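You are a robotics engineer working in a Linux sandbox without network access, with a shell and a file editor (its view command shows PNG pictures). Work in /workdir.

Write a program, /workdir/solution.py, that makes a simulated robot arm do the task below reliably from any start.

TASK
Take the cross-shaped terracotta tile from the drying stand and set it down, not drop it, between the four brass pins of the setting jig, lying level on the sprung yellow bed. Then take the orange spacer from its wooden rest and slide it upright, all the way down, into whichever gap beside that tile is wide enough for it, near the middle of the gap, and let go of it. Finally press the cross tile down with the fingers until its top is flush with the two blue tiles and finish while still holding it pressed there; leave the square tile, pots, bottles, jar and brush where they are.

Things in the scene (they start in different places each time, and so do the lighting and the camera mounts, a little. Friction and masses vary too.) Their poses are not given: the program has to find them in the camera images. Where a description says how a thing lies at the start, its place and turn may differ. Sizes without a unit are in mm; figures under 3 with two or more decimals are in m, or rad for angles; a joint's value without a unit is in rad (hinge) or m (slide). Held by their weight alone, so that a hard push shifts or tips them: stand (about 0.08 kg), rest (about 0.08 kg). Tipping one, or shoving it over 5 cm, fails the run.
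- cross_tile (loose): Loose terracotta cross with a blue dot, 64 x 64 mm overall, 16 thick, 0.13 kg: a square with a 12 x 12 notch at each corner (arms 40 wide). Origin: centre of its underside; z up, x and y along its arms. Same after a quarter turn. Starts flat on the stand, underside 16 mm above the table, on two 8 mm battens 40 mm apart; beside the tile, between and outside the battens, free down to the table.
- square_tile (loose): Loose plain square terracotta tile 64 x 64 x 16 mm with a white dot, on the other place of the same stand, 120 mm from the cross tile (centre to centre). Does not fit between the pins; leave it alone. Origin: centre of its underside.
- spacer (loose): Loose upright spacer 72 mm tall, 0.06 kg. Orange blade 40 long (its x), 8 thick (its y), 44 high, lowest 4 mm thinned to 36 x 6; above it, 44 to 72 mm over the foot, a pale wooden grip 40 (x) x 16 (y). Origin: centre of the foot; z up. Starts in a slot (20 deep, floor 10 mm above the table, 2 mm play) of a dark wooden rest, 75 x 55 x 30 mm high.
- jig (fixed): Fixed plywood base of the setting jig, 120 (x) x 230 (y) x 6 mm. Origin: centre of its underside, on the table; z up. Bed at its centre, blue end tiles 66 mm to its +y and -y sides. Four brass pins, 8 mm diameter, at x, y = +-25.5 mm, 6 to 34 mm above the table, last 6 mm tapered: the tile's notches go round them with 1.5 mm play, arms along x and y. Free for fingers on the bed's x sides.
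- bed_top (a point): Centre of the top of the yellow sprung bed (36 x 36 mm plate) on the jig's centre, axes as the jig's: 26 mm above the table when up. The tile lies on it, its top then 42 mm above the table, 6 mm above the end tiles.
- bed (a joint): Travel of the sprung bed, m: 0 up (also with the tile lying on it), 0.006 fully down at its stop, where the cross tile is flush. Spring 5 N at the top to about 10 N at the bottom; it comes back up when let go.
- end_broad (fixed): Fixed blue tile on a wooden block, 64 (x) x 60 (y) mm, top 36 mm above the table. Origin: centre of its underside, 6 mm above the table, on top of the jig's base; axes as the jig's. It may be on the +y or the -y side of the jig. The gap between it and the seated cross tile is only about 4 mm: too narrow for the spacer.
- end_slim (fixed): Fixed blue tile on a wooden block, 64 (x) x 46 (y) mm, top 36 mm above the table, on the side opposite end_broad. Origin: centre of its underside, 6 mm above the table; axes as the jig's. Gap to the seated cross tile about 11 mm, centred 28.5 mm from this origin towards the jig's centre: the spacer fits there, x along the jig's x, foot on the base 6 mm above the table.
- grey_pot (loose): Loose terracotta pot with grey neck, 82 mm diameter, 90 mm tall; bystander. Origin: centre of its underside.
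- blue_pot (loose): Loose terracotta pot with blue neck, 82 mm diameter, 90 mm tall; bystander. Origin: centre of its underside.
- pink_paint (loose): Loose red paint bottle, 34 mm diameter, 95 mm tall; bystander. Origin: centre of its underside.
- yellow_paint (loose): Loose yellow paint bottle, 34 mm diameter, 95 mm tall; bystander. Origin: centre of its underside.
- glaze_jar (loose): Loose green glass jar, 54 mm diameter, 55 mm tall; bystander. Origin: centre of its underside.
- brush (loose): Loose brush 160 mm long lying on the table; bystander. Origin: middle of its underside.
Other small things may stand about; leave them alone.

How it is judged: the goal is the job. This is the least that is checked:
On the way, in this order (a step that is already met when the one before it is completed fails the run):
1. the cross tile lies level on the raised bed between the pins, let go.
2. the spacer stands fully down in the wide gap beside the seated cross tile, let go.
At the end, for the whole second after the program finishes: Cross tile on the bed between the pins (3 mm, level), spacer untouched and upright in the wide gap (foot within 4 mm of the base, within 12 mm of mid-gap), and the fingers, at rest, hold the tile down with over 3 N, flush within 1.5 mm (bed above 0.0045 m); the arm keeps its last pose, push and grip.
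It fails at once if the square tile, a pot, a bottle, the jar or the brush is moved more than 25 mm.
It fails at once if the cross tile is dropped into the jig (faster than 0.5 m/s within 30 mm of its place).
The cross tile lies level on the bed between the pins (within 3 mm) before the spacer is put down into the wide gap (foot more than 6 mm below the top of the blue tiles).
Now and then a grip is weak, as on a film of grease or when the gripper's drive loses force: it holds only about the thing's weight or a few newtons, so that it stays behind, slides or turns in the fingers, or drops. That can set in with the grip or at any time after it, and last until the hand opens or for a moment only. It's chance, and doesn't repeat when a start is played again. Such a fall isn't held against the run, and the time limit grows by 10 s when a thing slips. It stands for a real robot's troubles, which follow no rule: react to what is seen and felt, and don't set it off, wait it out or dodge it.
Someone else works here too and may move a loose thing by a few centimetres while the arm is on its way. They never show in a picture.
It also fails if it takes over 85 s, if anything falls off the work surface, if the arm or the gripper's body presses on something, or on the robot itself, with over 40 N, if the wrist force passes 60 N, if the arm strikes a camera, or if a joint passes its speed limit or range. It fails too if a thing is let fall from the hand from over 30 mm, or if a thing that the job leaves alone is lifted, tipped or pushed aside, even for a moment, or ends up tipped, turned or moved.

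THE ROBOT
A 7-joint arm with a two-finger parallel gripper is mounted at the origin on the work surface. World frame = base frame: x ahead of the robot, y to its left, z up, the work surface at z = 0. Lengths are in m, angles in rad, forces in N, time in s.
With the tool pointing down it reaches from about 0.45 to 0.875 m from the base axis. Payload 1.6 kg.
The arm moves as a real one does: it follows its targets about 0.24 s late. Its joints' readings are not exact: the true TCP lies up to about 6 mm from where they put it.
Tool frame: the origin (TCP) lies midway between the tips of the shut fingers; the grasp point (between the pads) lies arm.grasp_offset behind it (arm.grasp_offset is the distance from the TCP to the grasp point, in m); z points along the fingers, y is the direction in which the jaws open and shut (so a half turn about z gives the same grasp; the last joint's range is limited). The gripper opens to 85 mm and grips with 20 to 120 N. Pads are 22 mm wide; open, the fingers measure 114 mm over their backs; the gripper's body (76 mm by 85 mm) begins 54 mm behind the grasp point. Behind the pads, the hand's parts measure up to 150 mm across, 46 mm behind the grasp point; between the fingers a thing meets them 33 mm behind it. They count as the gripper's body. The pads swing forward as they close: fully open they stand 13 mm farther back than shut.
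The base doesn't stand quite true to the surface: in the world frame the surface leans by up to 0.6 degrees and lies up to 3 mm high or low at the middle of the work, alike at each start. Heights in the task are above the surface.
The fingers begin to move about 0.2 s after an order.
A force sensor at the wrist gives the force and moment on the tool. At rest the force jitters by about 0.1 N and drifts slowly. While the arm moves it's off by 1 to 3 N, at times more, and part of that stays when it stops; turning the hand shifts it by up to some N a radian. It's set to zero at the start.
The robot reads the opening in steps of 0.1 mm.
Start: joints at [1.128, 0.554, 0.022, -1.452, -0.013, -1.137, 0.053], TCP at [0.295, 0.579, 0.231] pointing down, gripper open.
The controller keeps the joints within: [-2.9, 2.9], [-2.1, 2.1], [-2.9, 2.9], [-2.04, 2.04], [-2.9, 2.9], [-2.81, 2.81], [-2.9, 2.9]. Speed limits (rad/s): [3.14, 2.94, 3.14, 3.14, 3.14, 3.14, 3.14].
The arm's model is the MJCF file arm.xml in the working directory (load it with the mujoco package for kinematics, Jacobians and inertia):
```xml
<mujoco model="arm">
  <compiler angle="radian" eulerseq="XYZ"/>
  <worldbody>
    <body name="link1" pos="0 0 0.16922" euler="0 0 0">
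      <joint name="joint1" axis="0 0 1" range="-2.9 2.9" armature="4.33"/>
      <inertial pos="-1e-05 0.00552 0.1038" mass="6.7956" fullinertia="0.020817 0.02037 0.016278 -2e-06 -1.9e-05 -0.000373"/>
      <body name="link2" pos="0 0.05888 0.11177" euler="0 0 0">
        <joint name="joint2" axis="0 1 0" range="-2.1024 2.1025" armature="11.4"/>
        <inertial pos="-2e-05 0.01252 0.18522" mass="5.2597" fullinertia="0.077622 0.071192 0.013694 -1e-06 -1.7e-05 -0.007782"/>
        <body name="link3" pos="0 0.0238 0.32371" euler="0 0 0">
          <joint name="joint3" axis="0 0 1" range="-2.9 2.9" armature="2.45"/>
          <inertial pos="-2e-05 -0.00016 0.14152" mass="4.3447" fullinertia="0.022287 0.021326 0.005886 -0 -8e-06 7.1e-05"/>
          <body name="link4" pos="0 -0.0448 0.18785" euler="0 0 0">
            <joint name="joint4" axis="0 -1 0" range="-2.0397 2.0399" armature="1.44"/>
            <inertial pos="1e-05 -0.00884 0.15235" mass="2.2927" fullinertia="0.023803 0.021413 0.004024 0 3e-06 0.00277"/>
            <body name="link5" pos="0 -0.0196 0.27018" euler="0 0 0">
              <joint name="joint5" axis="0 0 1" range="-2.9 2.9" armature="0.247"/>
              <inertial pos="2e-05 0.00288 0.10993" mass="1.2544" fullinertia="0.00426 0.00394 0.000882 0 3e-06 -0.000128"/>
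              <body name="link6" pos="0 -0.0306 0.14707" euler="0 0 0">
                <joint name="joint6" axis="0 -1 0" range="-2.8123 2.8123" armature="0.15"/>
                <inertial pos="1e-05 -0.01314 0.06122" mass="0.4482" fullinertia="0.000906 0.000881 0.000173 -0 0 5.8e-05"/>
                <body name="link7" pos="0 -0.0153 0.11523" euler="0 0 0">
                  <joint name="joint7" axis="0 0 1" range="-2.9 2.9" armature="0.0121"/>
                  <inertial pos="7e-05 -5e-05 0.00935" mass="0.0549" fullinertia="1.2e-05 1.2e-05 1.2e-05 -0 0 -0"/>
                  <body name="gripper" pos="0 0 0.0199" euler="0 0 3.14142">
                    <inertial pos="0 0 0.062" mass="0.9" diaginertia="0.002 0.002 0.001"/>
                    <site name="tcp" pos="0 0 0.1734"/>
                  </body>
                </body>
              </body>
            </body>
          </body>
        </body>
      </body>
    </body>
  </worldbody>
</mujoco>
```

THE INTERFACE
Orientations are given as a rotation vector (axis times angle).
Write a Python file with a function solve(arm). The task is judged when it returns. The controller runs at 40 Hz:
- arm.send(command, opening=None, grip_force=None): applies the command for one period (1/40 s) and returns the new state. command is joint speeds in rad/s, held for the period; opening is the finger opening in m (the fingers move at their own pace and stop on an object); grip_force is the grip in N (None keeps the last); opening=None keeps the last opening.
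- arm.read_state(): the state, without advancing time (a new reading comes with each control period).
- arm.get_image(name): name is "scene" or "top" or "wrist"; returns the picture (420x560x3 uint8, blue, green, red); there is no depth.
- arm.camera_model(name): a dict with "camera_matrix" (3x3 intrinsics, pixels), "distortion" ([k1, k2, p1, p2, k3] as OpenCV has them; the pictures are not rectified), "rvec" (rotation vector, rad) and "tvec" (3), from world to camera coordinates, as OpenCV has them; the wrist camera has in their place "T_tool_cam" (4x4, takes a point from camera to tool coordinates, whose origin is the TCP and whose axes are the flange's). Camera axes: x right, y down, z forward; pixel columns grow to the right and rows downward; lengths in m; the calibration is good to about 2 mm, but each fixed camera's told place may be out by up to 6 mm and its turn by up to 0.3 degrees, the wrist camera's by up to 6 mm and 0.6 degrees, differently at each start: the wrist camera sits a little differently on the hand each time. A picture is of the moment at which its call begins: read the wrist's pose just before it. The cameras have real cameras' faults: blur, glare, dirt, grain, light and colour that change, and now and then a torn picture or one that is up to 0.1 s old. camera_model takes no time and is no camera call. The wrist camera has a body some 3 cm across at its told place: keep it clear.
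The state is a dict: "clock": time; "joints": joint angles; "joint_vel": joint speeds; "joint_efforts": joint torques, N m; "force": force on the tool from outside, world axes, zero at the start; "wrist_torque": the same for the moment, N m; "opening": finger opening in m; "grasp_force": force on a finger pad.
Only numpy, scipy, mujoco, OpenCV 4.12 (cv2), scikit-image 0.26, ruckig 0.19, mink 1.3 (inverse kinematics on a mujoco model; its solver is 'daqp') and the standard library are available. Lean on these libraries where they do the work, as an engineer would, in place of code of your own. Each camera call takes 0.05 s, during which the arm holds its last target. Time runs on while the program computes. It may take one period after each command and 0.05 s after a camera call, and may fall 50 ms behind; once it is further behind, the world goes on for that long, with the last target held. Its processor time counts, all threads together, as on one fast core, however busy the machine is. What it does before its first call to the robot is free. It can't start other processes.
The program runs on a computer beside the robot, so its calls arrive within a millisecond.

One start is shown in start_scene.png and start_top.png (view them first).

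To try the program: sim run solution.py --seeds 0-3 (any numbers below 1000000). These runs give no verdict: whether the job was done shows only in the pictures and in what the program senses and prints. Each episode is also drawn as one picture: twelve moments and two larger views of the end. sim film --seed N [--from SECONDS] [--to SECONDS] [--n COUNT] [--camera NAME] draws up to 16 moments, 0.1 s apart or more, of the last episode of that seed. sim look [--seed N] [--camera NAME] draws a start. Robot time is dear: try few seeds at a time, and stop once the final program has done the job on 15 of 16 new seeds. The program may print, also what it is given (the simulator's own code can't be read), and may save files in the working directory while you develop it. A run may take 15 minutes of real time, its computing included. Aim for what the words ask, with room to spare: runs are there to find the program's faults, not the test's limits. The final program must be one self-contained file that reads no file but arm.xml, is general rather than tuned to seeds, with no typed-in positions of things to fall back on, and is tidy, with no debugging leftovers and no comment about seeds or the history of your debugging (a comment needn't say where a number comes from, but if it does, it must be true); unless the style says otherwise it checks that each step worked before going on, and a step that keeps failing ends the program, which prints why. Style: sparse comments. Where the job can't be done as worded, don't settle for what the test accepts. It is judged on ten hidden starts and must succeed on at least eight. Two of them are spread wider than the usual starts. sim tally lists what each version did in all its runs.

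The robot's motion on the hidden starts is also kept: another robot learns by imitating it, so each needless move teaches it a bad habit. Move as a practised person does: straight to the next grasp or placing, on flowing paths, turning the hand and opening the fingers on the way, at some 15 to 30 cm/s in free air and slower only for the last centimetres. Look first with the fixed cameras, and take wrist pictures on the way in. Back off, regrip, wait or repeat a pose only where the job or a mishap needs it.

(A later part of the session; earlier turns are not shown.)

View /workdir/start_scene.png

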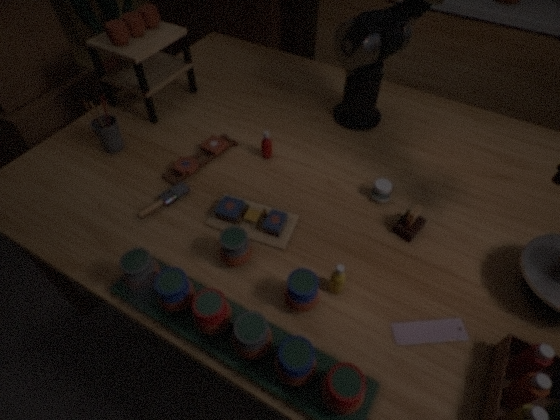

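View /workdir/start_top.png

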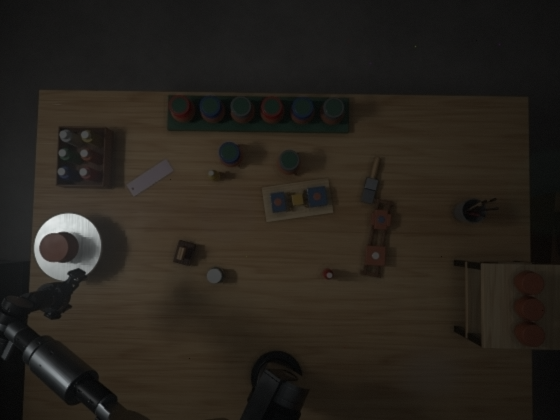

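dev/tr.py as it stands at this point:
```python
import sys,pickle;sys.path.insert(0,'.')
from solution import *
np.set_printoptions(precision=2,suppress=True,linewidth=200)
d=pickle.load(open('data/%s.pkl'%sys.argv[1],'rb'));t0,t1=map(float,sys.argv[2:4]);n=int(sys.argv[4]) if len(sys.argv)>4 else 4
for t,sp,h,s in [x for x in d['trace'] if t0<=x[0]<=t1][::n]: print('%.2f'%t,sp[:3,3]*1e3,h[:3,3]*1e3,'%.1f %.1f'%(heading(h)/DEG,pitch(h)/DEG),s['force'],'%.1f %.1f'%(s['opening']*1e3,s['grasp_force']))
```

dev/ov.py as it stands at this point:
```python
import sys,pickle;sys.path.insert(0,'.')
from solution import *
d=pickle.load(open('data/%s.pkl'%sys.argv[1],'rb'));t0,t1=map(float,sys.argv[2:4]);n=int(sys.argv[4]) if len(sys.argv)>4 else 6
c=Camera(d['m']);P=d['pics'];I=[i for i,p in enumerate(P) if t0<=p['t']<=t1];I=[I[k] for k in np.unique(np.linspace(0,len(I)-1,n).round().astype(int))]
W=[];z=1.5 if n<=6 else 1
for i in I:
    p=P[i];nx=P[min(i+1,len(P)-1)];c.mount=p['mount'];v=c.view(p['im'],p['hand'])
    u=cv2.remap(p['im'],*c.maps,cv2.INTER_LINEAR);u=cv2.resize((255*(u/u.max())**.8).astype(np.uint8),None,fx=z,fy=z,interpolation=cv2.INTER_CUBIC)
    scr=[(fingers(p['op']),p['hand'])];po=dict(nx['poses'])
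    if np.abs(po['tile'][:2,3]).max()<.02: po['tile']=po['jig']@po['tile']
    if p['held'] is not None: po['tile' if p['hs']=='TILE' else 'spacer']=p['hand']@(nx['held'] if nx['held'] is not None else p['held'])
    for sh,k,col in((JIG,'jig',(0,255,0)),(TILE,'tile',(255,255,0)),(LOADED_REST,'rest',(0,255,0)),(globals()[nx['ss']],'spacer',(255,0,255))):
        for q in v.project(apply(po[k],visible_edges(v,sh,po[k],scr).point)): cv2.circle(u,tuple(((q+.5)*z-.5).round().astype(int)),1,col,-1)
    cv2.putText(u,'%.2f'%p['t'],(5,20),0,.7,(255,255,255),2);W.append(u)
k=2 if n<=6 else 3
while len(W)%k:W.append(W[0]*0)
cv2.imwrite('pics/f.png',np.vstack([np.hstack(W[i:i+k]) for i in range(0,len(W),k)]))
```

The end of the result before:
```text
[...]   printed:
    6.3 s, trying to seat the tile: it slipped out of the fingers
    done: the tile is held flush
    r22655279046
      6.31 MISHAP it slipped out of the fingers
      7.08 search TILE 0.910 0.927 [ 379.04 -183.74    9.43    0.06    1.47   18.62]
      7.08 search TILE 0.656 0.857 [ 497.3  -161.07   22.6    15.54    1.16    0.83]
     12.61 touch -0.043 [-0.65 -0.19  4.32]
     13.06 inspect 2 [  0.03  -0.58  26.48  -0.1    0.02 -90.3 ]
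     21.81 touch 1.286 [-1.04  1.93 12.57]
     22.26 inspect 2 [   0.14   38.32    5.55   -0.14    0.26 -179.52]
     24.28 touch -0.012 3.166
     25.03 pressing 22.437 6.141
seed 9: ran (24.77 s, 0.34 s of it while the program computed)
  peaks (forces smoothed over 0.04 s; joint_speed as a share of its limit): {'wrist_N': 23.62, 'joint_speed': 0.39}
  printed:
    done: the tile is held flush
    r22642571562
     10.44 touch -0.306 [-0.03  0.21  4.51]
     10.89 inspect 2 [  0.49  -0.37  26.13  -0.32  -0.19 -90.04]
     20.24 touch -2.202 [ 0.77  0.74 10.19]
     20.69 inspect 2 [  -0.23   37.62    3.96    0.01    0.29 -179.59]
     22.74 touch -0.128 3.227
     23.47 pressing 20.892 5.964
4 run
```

```bash
cd /workdir; grep -h "match TILE" data/r22[126]*.txt | awk '{print $4}' | sort | tr '\n' ' '; grep SPACER data/r22640487624.txt;  grep SPACER data/r22647109761.txt; awk '$1>5 && $1<9' data/r22655279046.txt; python dev/tr.py r22655279046 5.2 8.6 4; python dev/ov.py r22640487624 14.5 19.8
```

View /workdir/pics/f.png

```text
0.410 0.652 0.700 0.710 0.777 0.780 0.804 0.810 0.810 0.820 0.830 0.830 0.830 0.830 0.840 0.850 0.850 0.850 0.860 0.874 0.880 0.900 0.918 0.920 0.920 0.922 0.930 0.939 0.940 0.940 0.940 0.940 0.953  12.62 see SPACER 0.508 [552.6  398.66   9.43   0.44   0.96 138.77]
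 12.80 see SPACER 0.785 [553.57 398.45  11.18  -0.34   0.67 138.91]
 12.97 see SPACER 0.862 [552.63 398.85  11.85  -0.11  -0.1  138.95]
 13.15 see SPACER 0.867 [552.61 398.98  12.1   -0.19  -0.15 138.97]
 13.32 see SPACER 0.856 [552.85 398.78  12.27  -0.19   0.03 138.85]
 13.50 see SPACER 0.905 [553.16 398.98  12.05  -0.53   0.05 138.58]
 13.68 see SPACER 0.891 [553.33 398.92  12.01  -0.62   0.22 138.68]
 13.85 see SPACER 0.844 [553.41 398.66   9.77  -0.49   0.34 138.52]
 14.50 see SPACER 0.816 [ -0.96  -0.08 -48.68   0.05   0.49  -0.03]
 14.90 see SPACER 0.671 [ -0.84  -0.19 -48.83  -0.03   0.36  -0.02]
 15.30 see SPACER 0.579 [ -1.99  -0.23 -49.65   0.03   0.9   -0.04]
 15.70 see SPACER 0.908 [ -0.     0.15 -48.06   0.12   0.07   0.01]
 16.07 see SPACER 0.978 [ -0.42   0.05 -49.74   0.08  -0.99   0.01]
 16.45 see SPACER 0.973 [ -0.2    0.04 -49.6   -0.01  -1.09   0.  ]
 16.62 see SPACER 0.983 [ -0.33   0.07 -49.81  -0.16  -1.06   0.02]
 16.80 see SPACER 0.600 [ -0.67   0.34 -49.98  -0.01  -0.84   0.05]
 16.98 see SPACER 0.723 [ -0.06  -0.01 -48.18  -0.08  -0.03  -0.02]
 17.15 see SPACER 0.816 [ -0.14  -0.13 -48.2   -0.14   0.01  -0.03]
 17.32 see SPACER 0.789 [ -1.24  -0.05 -48.93  -0.04   0.52  -0.03]
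 17.50 see SPACER 0.909 [ -1.07  -0.01 -48.63  -0.15   0.48  -0.03]
 17.68 see SPACER 0.820 [ -1.16   0.06 -48.82  -0.07   0.47  -0.01]
 17.85 see SPACER 0.842 [  9.91  -0.39 -47.28  -0.21 -10.97  -0.07]
 18.02 see SPACER 0.822 [  8.03  -0.51 -48.75  -0.17 -10.21  -0.05]
 18.20 see SPACER 0.762 [  7.04  -0.21 -50.47  -0.08 -10.71  -0.03]
 18.38 see SPACER 0.798 [  8.3   -0.19 -44.51  -0.05 -11.64  -0.  ]
 18.55 see SPACER 0.695 [  8.36  -0.13 -44.56  -0.01 -11.56  -0.01]
 18.73 see SPACER 0.706 [  9.43   0.03 -48.37   0.05 -11.42   0.  ]
 18.90 see SPACER 0.754 [ 18.05   0.13 -43.15   0.06 -18.76   0.03]
 19.07 see SPACER 0.724 [ 17.75   0.27 -43.21   0.07 -18.39   0.04]
 19.52 see SPACER 0.728 [527.85  12.87   6.9    0.39  -1.7   -1.95]
 19.62 see SPACER 0.571 [526.63  11.97   5.98  -0.03   1.2    0.25]
 12.45 see SPACER 0.771 [585.34 284.77  10.42   0.33  -0.68   4.27]
 12.62 see SPACER 0.834 [580.62 286.47   2.35   0.59   0.95   6.3 ]
 12.80 see SPACER 0.631 [579.46 287.    -0.54   1.07   0.91   4.86]
 12.97 see SPACER 0.821 [585.16 284.85  12.08   1.09  -0.42   5.48]
 13.15 see SPACER 0.749 [584.87 284.42  12.34   0.68   0.42   5.  ]
 13.32 see SPACER 0.786 [585.64 284.32  11.14   0.48  -0.97   4.79]
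 13.50 see SPACER 0.790 [585.2  284.13  11.32   0.41  -0.4    5.26]
 13.68 see SPACER 0.789 [584.82 284.24  11.55   0.45   0.23   4.7 ]
 13.85 see SPACER 0.745 [585.03 284.14  11.83   0.34   0.01   4.81]
 14.03 see SPACER 0.756 [585.28 284.27  11.34   0.41  -0.6    4.32]
 14.62 see SPACER 0.630 [ -0.05   0.07 -46.53   0.07   0.55   0.02]
 15.03 see SPACER 0.667 [  0.39   0.1  -45.54   0.05   0.53   0.01]
 15.43 see SPACER 0.722 [ -0.45  -0.08 -49.72  -0.02  -0.3    0.03]
 15.82 see SPACER 0.924 [ -1.12   0.06 -50.54   0.12  -0.09   0.  ]
 16.05 see SPACER 0.974 [ -1.34   0.09 -50.81   0.14   0.03  -0.01]
 16.23 see SPACER 0.995 [ -1.23   0.05 -50.43   0.09   0.1    0.  ]
 16.40 see SPACER 0.932 [ -1.22   0.09 -50.71   0.14  -0.06  -0.01]
 16.57 see SPACER 0.863 [ -1.34   0.08 -50.65   0.09   0.11   0.  ]
 16.75 see SPACER 0.850 [ -0.89  -0.01 -51.03   0.06  -0.5   -0.02]
 16.93 see SPACER 0.882 [ -0.99   0.03 -51.38   0.1   -0.59  -0.01]
 17.10 see SPACER 0.861 [ -0.8    0.12 -50.7    0.15  -0.42   0.01]
 17.27 see SPACER 0.810 [ -0.87   0.08 -50.89   0.1   -0.45   0.01]
 17.45 see SPACER 0.792 [ -0.76   0.1  -50.42   0.09  -0.28   0.01]
 17.62 see SPACER 0.684 [ -0.76  -0.29 -50.8   -0.1   -0.44  -0.06]
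 17.80 see SPACER 0.745 [ -0.93  -0.02 -50.76   0.12  -0.23  -0.02]
 17.98 see SPACER 0.750 [ -0.8   -0.25 -50.71   0.01  -0.38  -0.05]
 18.15 see SPACER 0.808 [ -0.72  -0.37 -50.77  -0.06  -0.59  -0.03]
 19.55 see SPACER 0.820 [619.26  56.13   5.13   0.42   0.43   4.53]
 19.65 see SPACER 0.820 [620.27  56.61   6.01   0.04  -0.01   4.83]
  5.03 see TILE 0.972 [ 381.25 -182.39   14.65   -1.07    0.68   18.97]
  5.21 see TILE 0.958 [ 381.26 -182.21   14.8    -0.65    0.69   18.9 ]
  5.81 gripped 0.063 29.802
  5.83 see TILE 0.975 [-0.2   0.07  2.34 -0.09  0.77 -0.05]
  6.23 see TILE 0.924 [ 1.37  0.1  -8.   -0.05  0.81  0.17]
  6.31 MISHAP it slipped out of the fingers
  7.08 search TILE 0.910 0.927 [ 379.04 -183.74    9.43    0.06    1.47   18.62]
  7.08 search TILE 0.656 0.857 [ 497.3  -161.07   22.6    15.54    1.16    0.83]
  7.26 match TILE 0.953 [ 379.44 -183.62    9.42    0.      0.     18.62]
  7.26 see TILE 0.970 [ 379.25 -183.53    9.94    0.49    1.41   18.77]
  7.43 see TILE 0.949 [ 378.99 -183.53    9.6     0.92    1.64   18.68]
  7.61 see TILE 0.991 [ 379.07 -183.54   10.16    0.68    1.89   18.77]
  7.78 see TILE 0.962 [ 379.14 -183.35   10.57    0.64    1.51   18.86]
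  7.96 see TILE 0.945 [ 378.92 -183.24   11.07    0.61    1.85   18.74]
  8.13 see TILE 0.958 [ 380.57 -183.22   14.43   -1.26    0.64   19.24]
  8.31 see TILE 0.948 [ 380.53 -182.95   14.52   -0.96    0.77   19.23]
  8.48 see TILE 0.949 [ 380.58 -182.79   14.69   -0.65    0.71   19.06]
5.21 [ 380.68 -182.43   12.33] [ 381.   -182.81   26.42] 18.7 -0.0 [-1.42  1.96  0.07] 85.0 0.0
5.36 [ 380.91 -182.27   11.52] [ 381.44 -182.79   18.35] 18.7 -0.1 [-1.77  1.47 -0.37] 85.0 0.0
5.46 [ 380.75 -182.02   11.59] [ 381.07 -182.79   14.36] 18.8 0.0 [-1.21  2.15 -0.02] 85.0 0.0
5.56 [ 380.72 -181.96   11.59] [ 381.23 -182.6    12.75] 18.9 0.0 [-1.34  2.29  0.08] 85.0 0.0
5.66 [ 380.72 -181.96   11.59] [ 381.5  -182.4    12.34] 18.9 -0.0 [-1.45  2.17 -0.28] 82.6 0.0
5.76 [ 380.72 -181.96   11.59] [ 381.51 -182.27   12.19] 19.0 -0.1 [-1.34  2.16 -0.03] 69.4 0.0
5.91 [ 380.72 -181.96   12.52] [ 381.47 -182.38   12.39] 18.9 -0.1 [-1.48  3.08  4.3 ] 63.2 32.9
6.01 [ 380.72 -181.96   18.88] [ 381.47 -182.39   12.37] 18.9 -0.1 [-0.68  2.24  1.54] 63.2 32.7
6.11 [ 380.72 -181.96   33.15] [ 380.56 -182.65   13.42] 18.8 0.1 [-1.36  1.98 -0.37] 63.8 4.5
6.21 [ 380.72 -181.96   53.63] [ 379.22 -183.21   19.7 ] 18.7 0.2 [-1.95  2.32 -0.29] 63.8 3.1
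6.36 [ 380.72 -181.96   86.62] [ 378.85 -182.62   41.21] 18.7 0.2 [-0.16  3.32 -0.72] 49.0 0.0
6.46 [ 380.71 -181.97  108.61] [ 379.63 -182.8    60.17] 18.7 0.1 [-0.93  2.39 -0.25] 33.4 0.0
6.56 [ 379.35 -182.29  128.97] [ 380.08 -182.43   81.13] 18.7 0.0 [-0.7   2.51 -0.99] 31.4 0.0
6.66 [ 377.99 -181.95  143.01] [ 380.37 -181.85  102.27] 18.7 -0.1 [-1.36  2.43  0.31] 46.1 0.0
6.76 [ 377.94 -181.93  149.15] [ 380.02 -181.38  121.46] 18.7 -0.2 [-0.78  3.7   0.52] 60.9 0.0
6.86 [ 377.94 -181.93  150.  ] [ 379.29 -181.67  135.9 ] 18.7 -0.3 [-1.87  1.37  0.93] 74.9 0.0
6.96 [ 377.94 -181.93  150.  ] [ 378.73 -181.85  143.97] 18.7 -0.2 [-1.47  2.21  0.77] 84.8 0.0
7.06 [ 377.93 -181.99  150.  ] [ 378.36 -181.99  147.21] 18.7 -0.1 [-1.16  2.38 -0.55] 85.0 0.0
7.21 [ 378.24 -182.71  149.07] [ 378.04 -182.18  148.66] 18.7 0.1 [-1.6   2.23 -0.13] 85.0 0.0
7.36 [ 379.1  -183.33  142.21] [ 378.4  -182.46  149.08] 18.8 0.1 [-1.59  2.09 -0.16] 85.0 0.0
7.51 [ 379.2  -183.21  129.75] [ 380.13 -182.24  145.56] 18.9 -0.1 [-1.06  2.47  1.2 ] 85.0 0.0
7.61 [ 378.9  -183.57  108.23] [ 380.95 -182.85  139.98] 18.9 -0.1 [-1.27  2.99  0.58] 85.0 0.0
7.76 [ 378.98 -183.52   83.25] [ 380.84 -182.89  123.06] 18.9 -0.2 [-1.03  3.61  1.03] 85.0 0.0
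7.91 [ 378.96 -183.51   54.93] [ 380.91 -182.8    97.38] 18.9 -0.1 [-1.07  1.86 -0.45] 85.0 0.0
8.06 [ 378.96 -183.5    34.86] [ 380.58 -182.85   69.42] 18.8 -0.0 [-1.14  2.87 -0.87] 85.0 0.0
8.21 [ 378.88 -183.43   26.43] [ 379.62 -183.31   46.  ] 18.8 0.1 [-2.27  0.73  0.1 ] 85.0 0.0
8.31 [ 378.91 -183.27   18.82] [ 379.25 -183.55   35.76] 18.8 0.2 [-0.96  2.25  0.33] 85.0 0.0
8.46 [ 379.21 -183.14   12.51] [ 379.74 -183.66   25.45] 18.8 0.0 [-0.71  2.53 -0.5 ] 85.0 0.0
```

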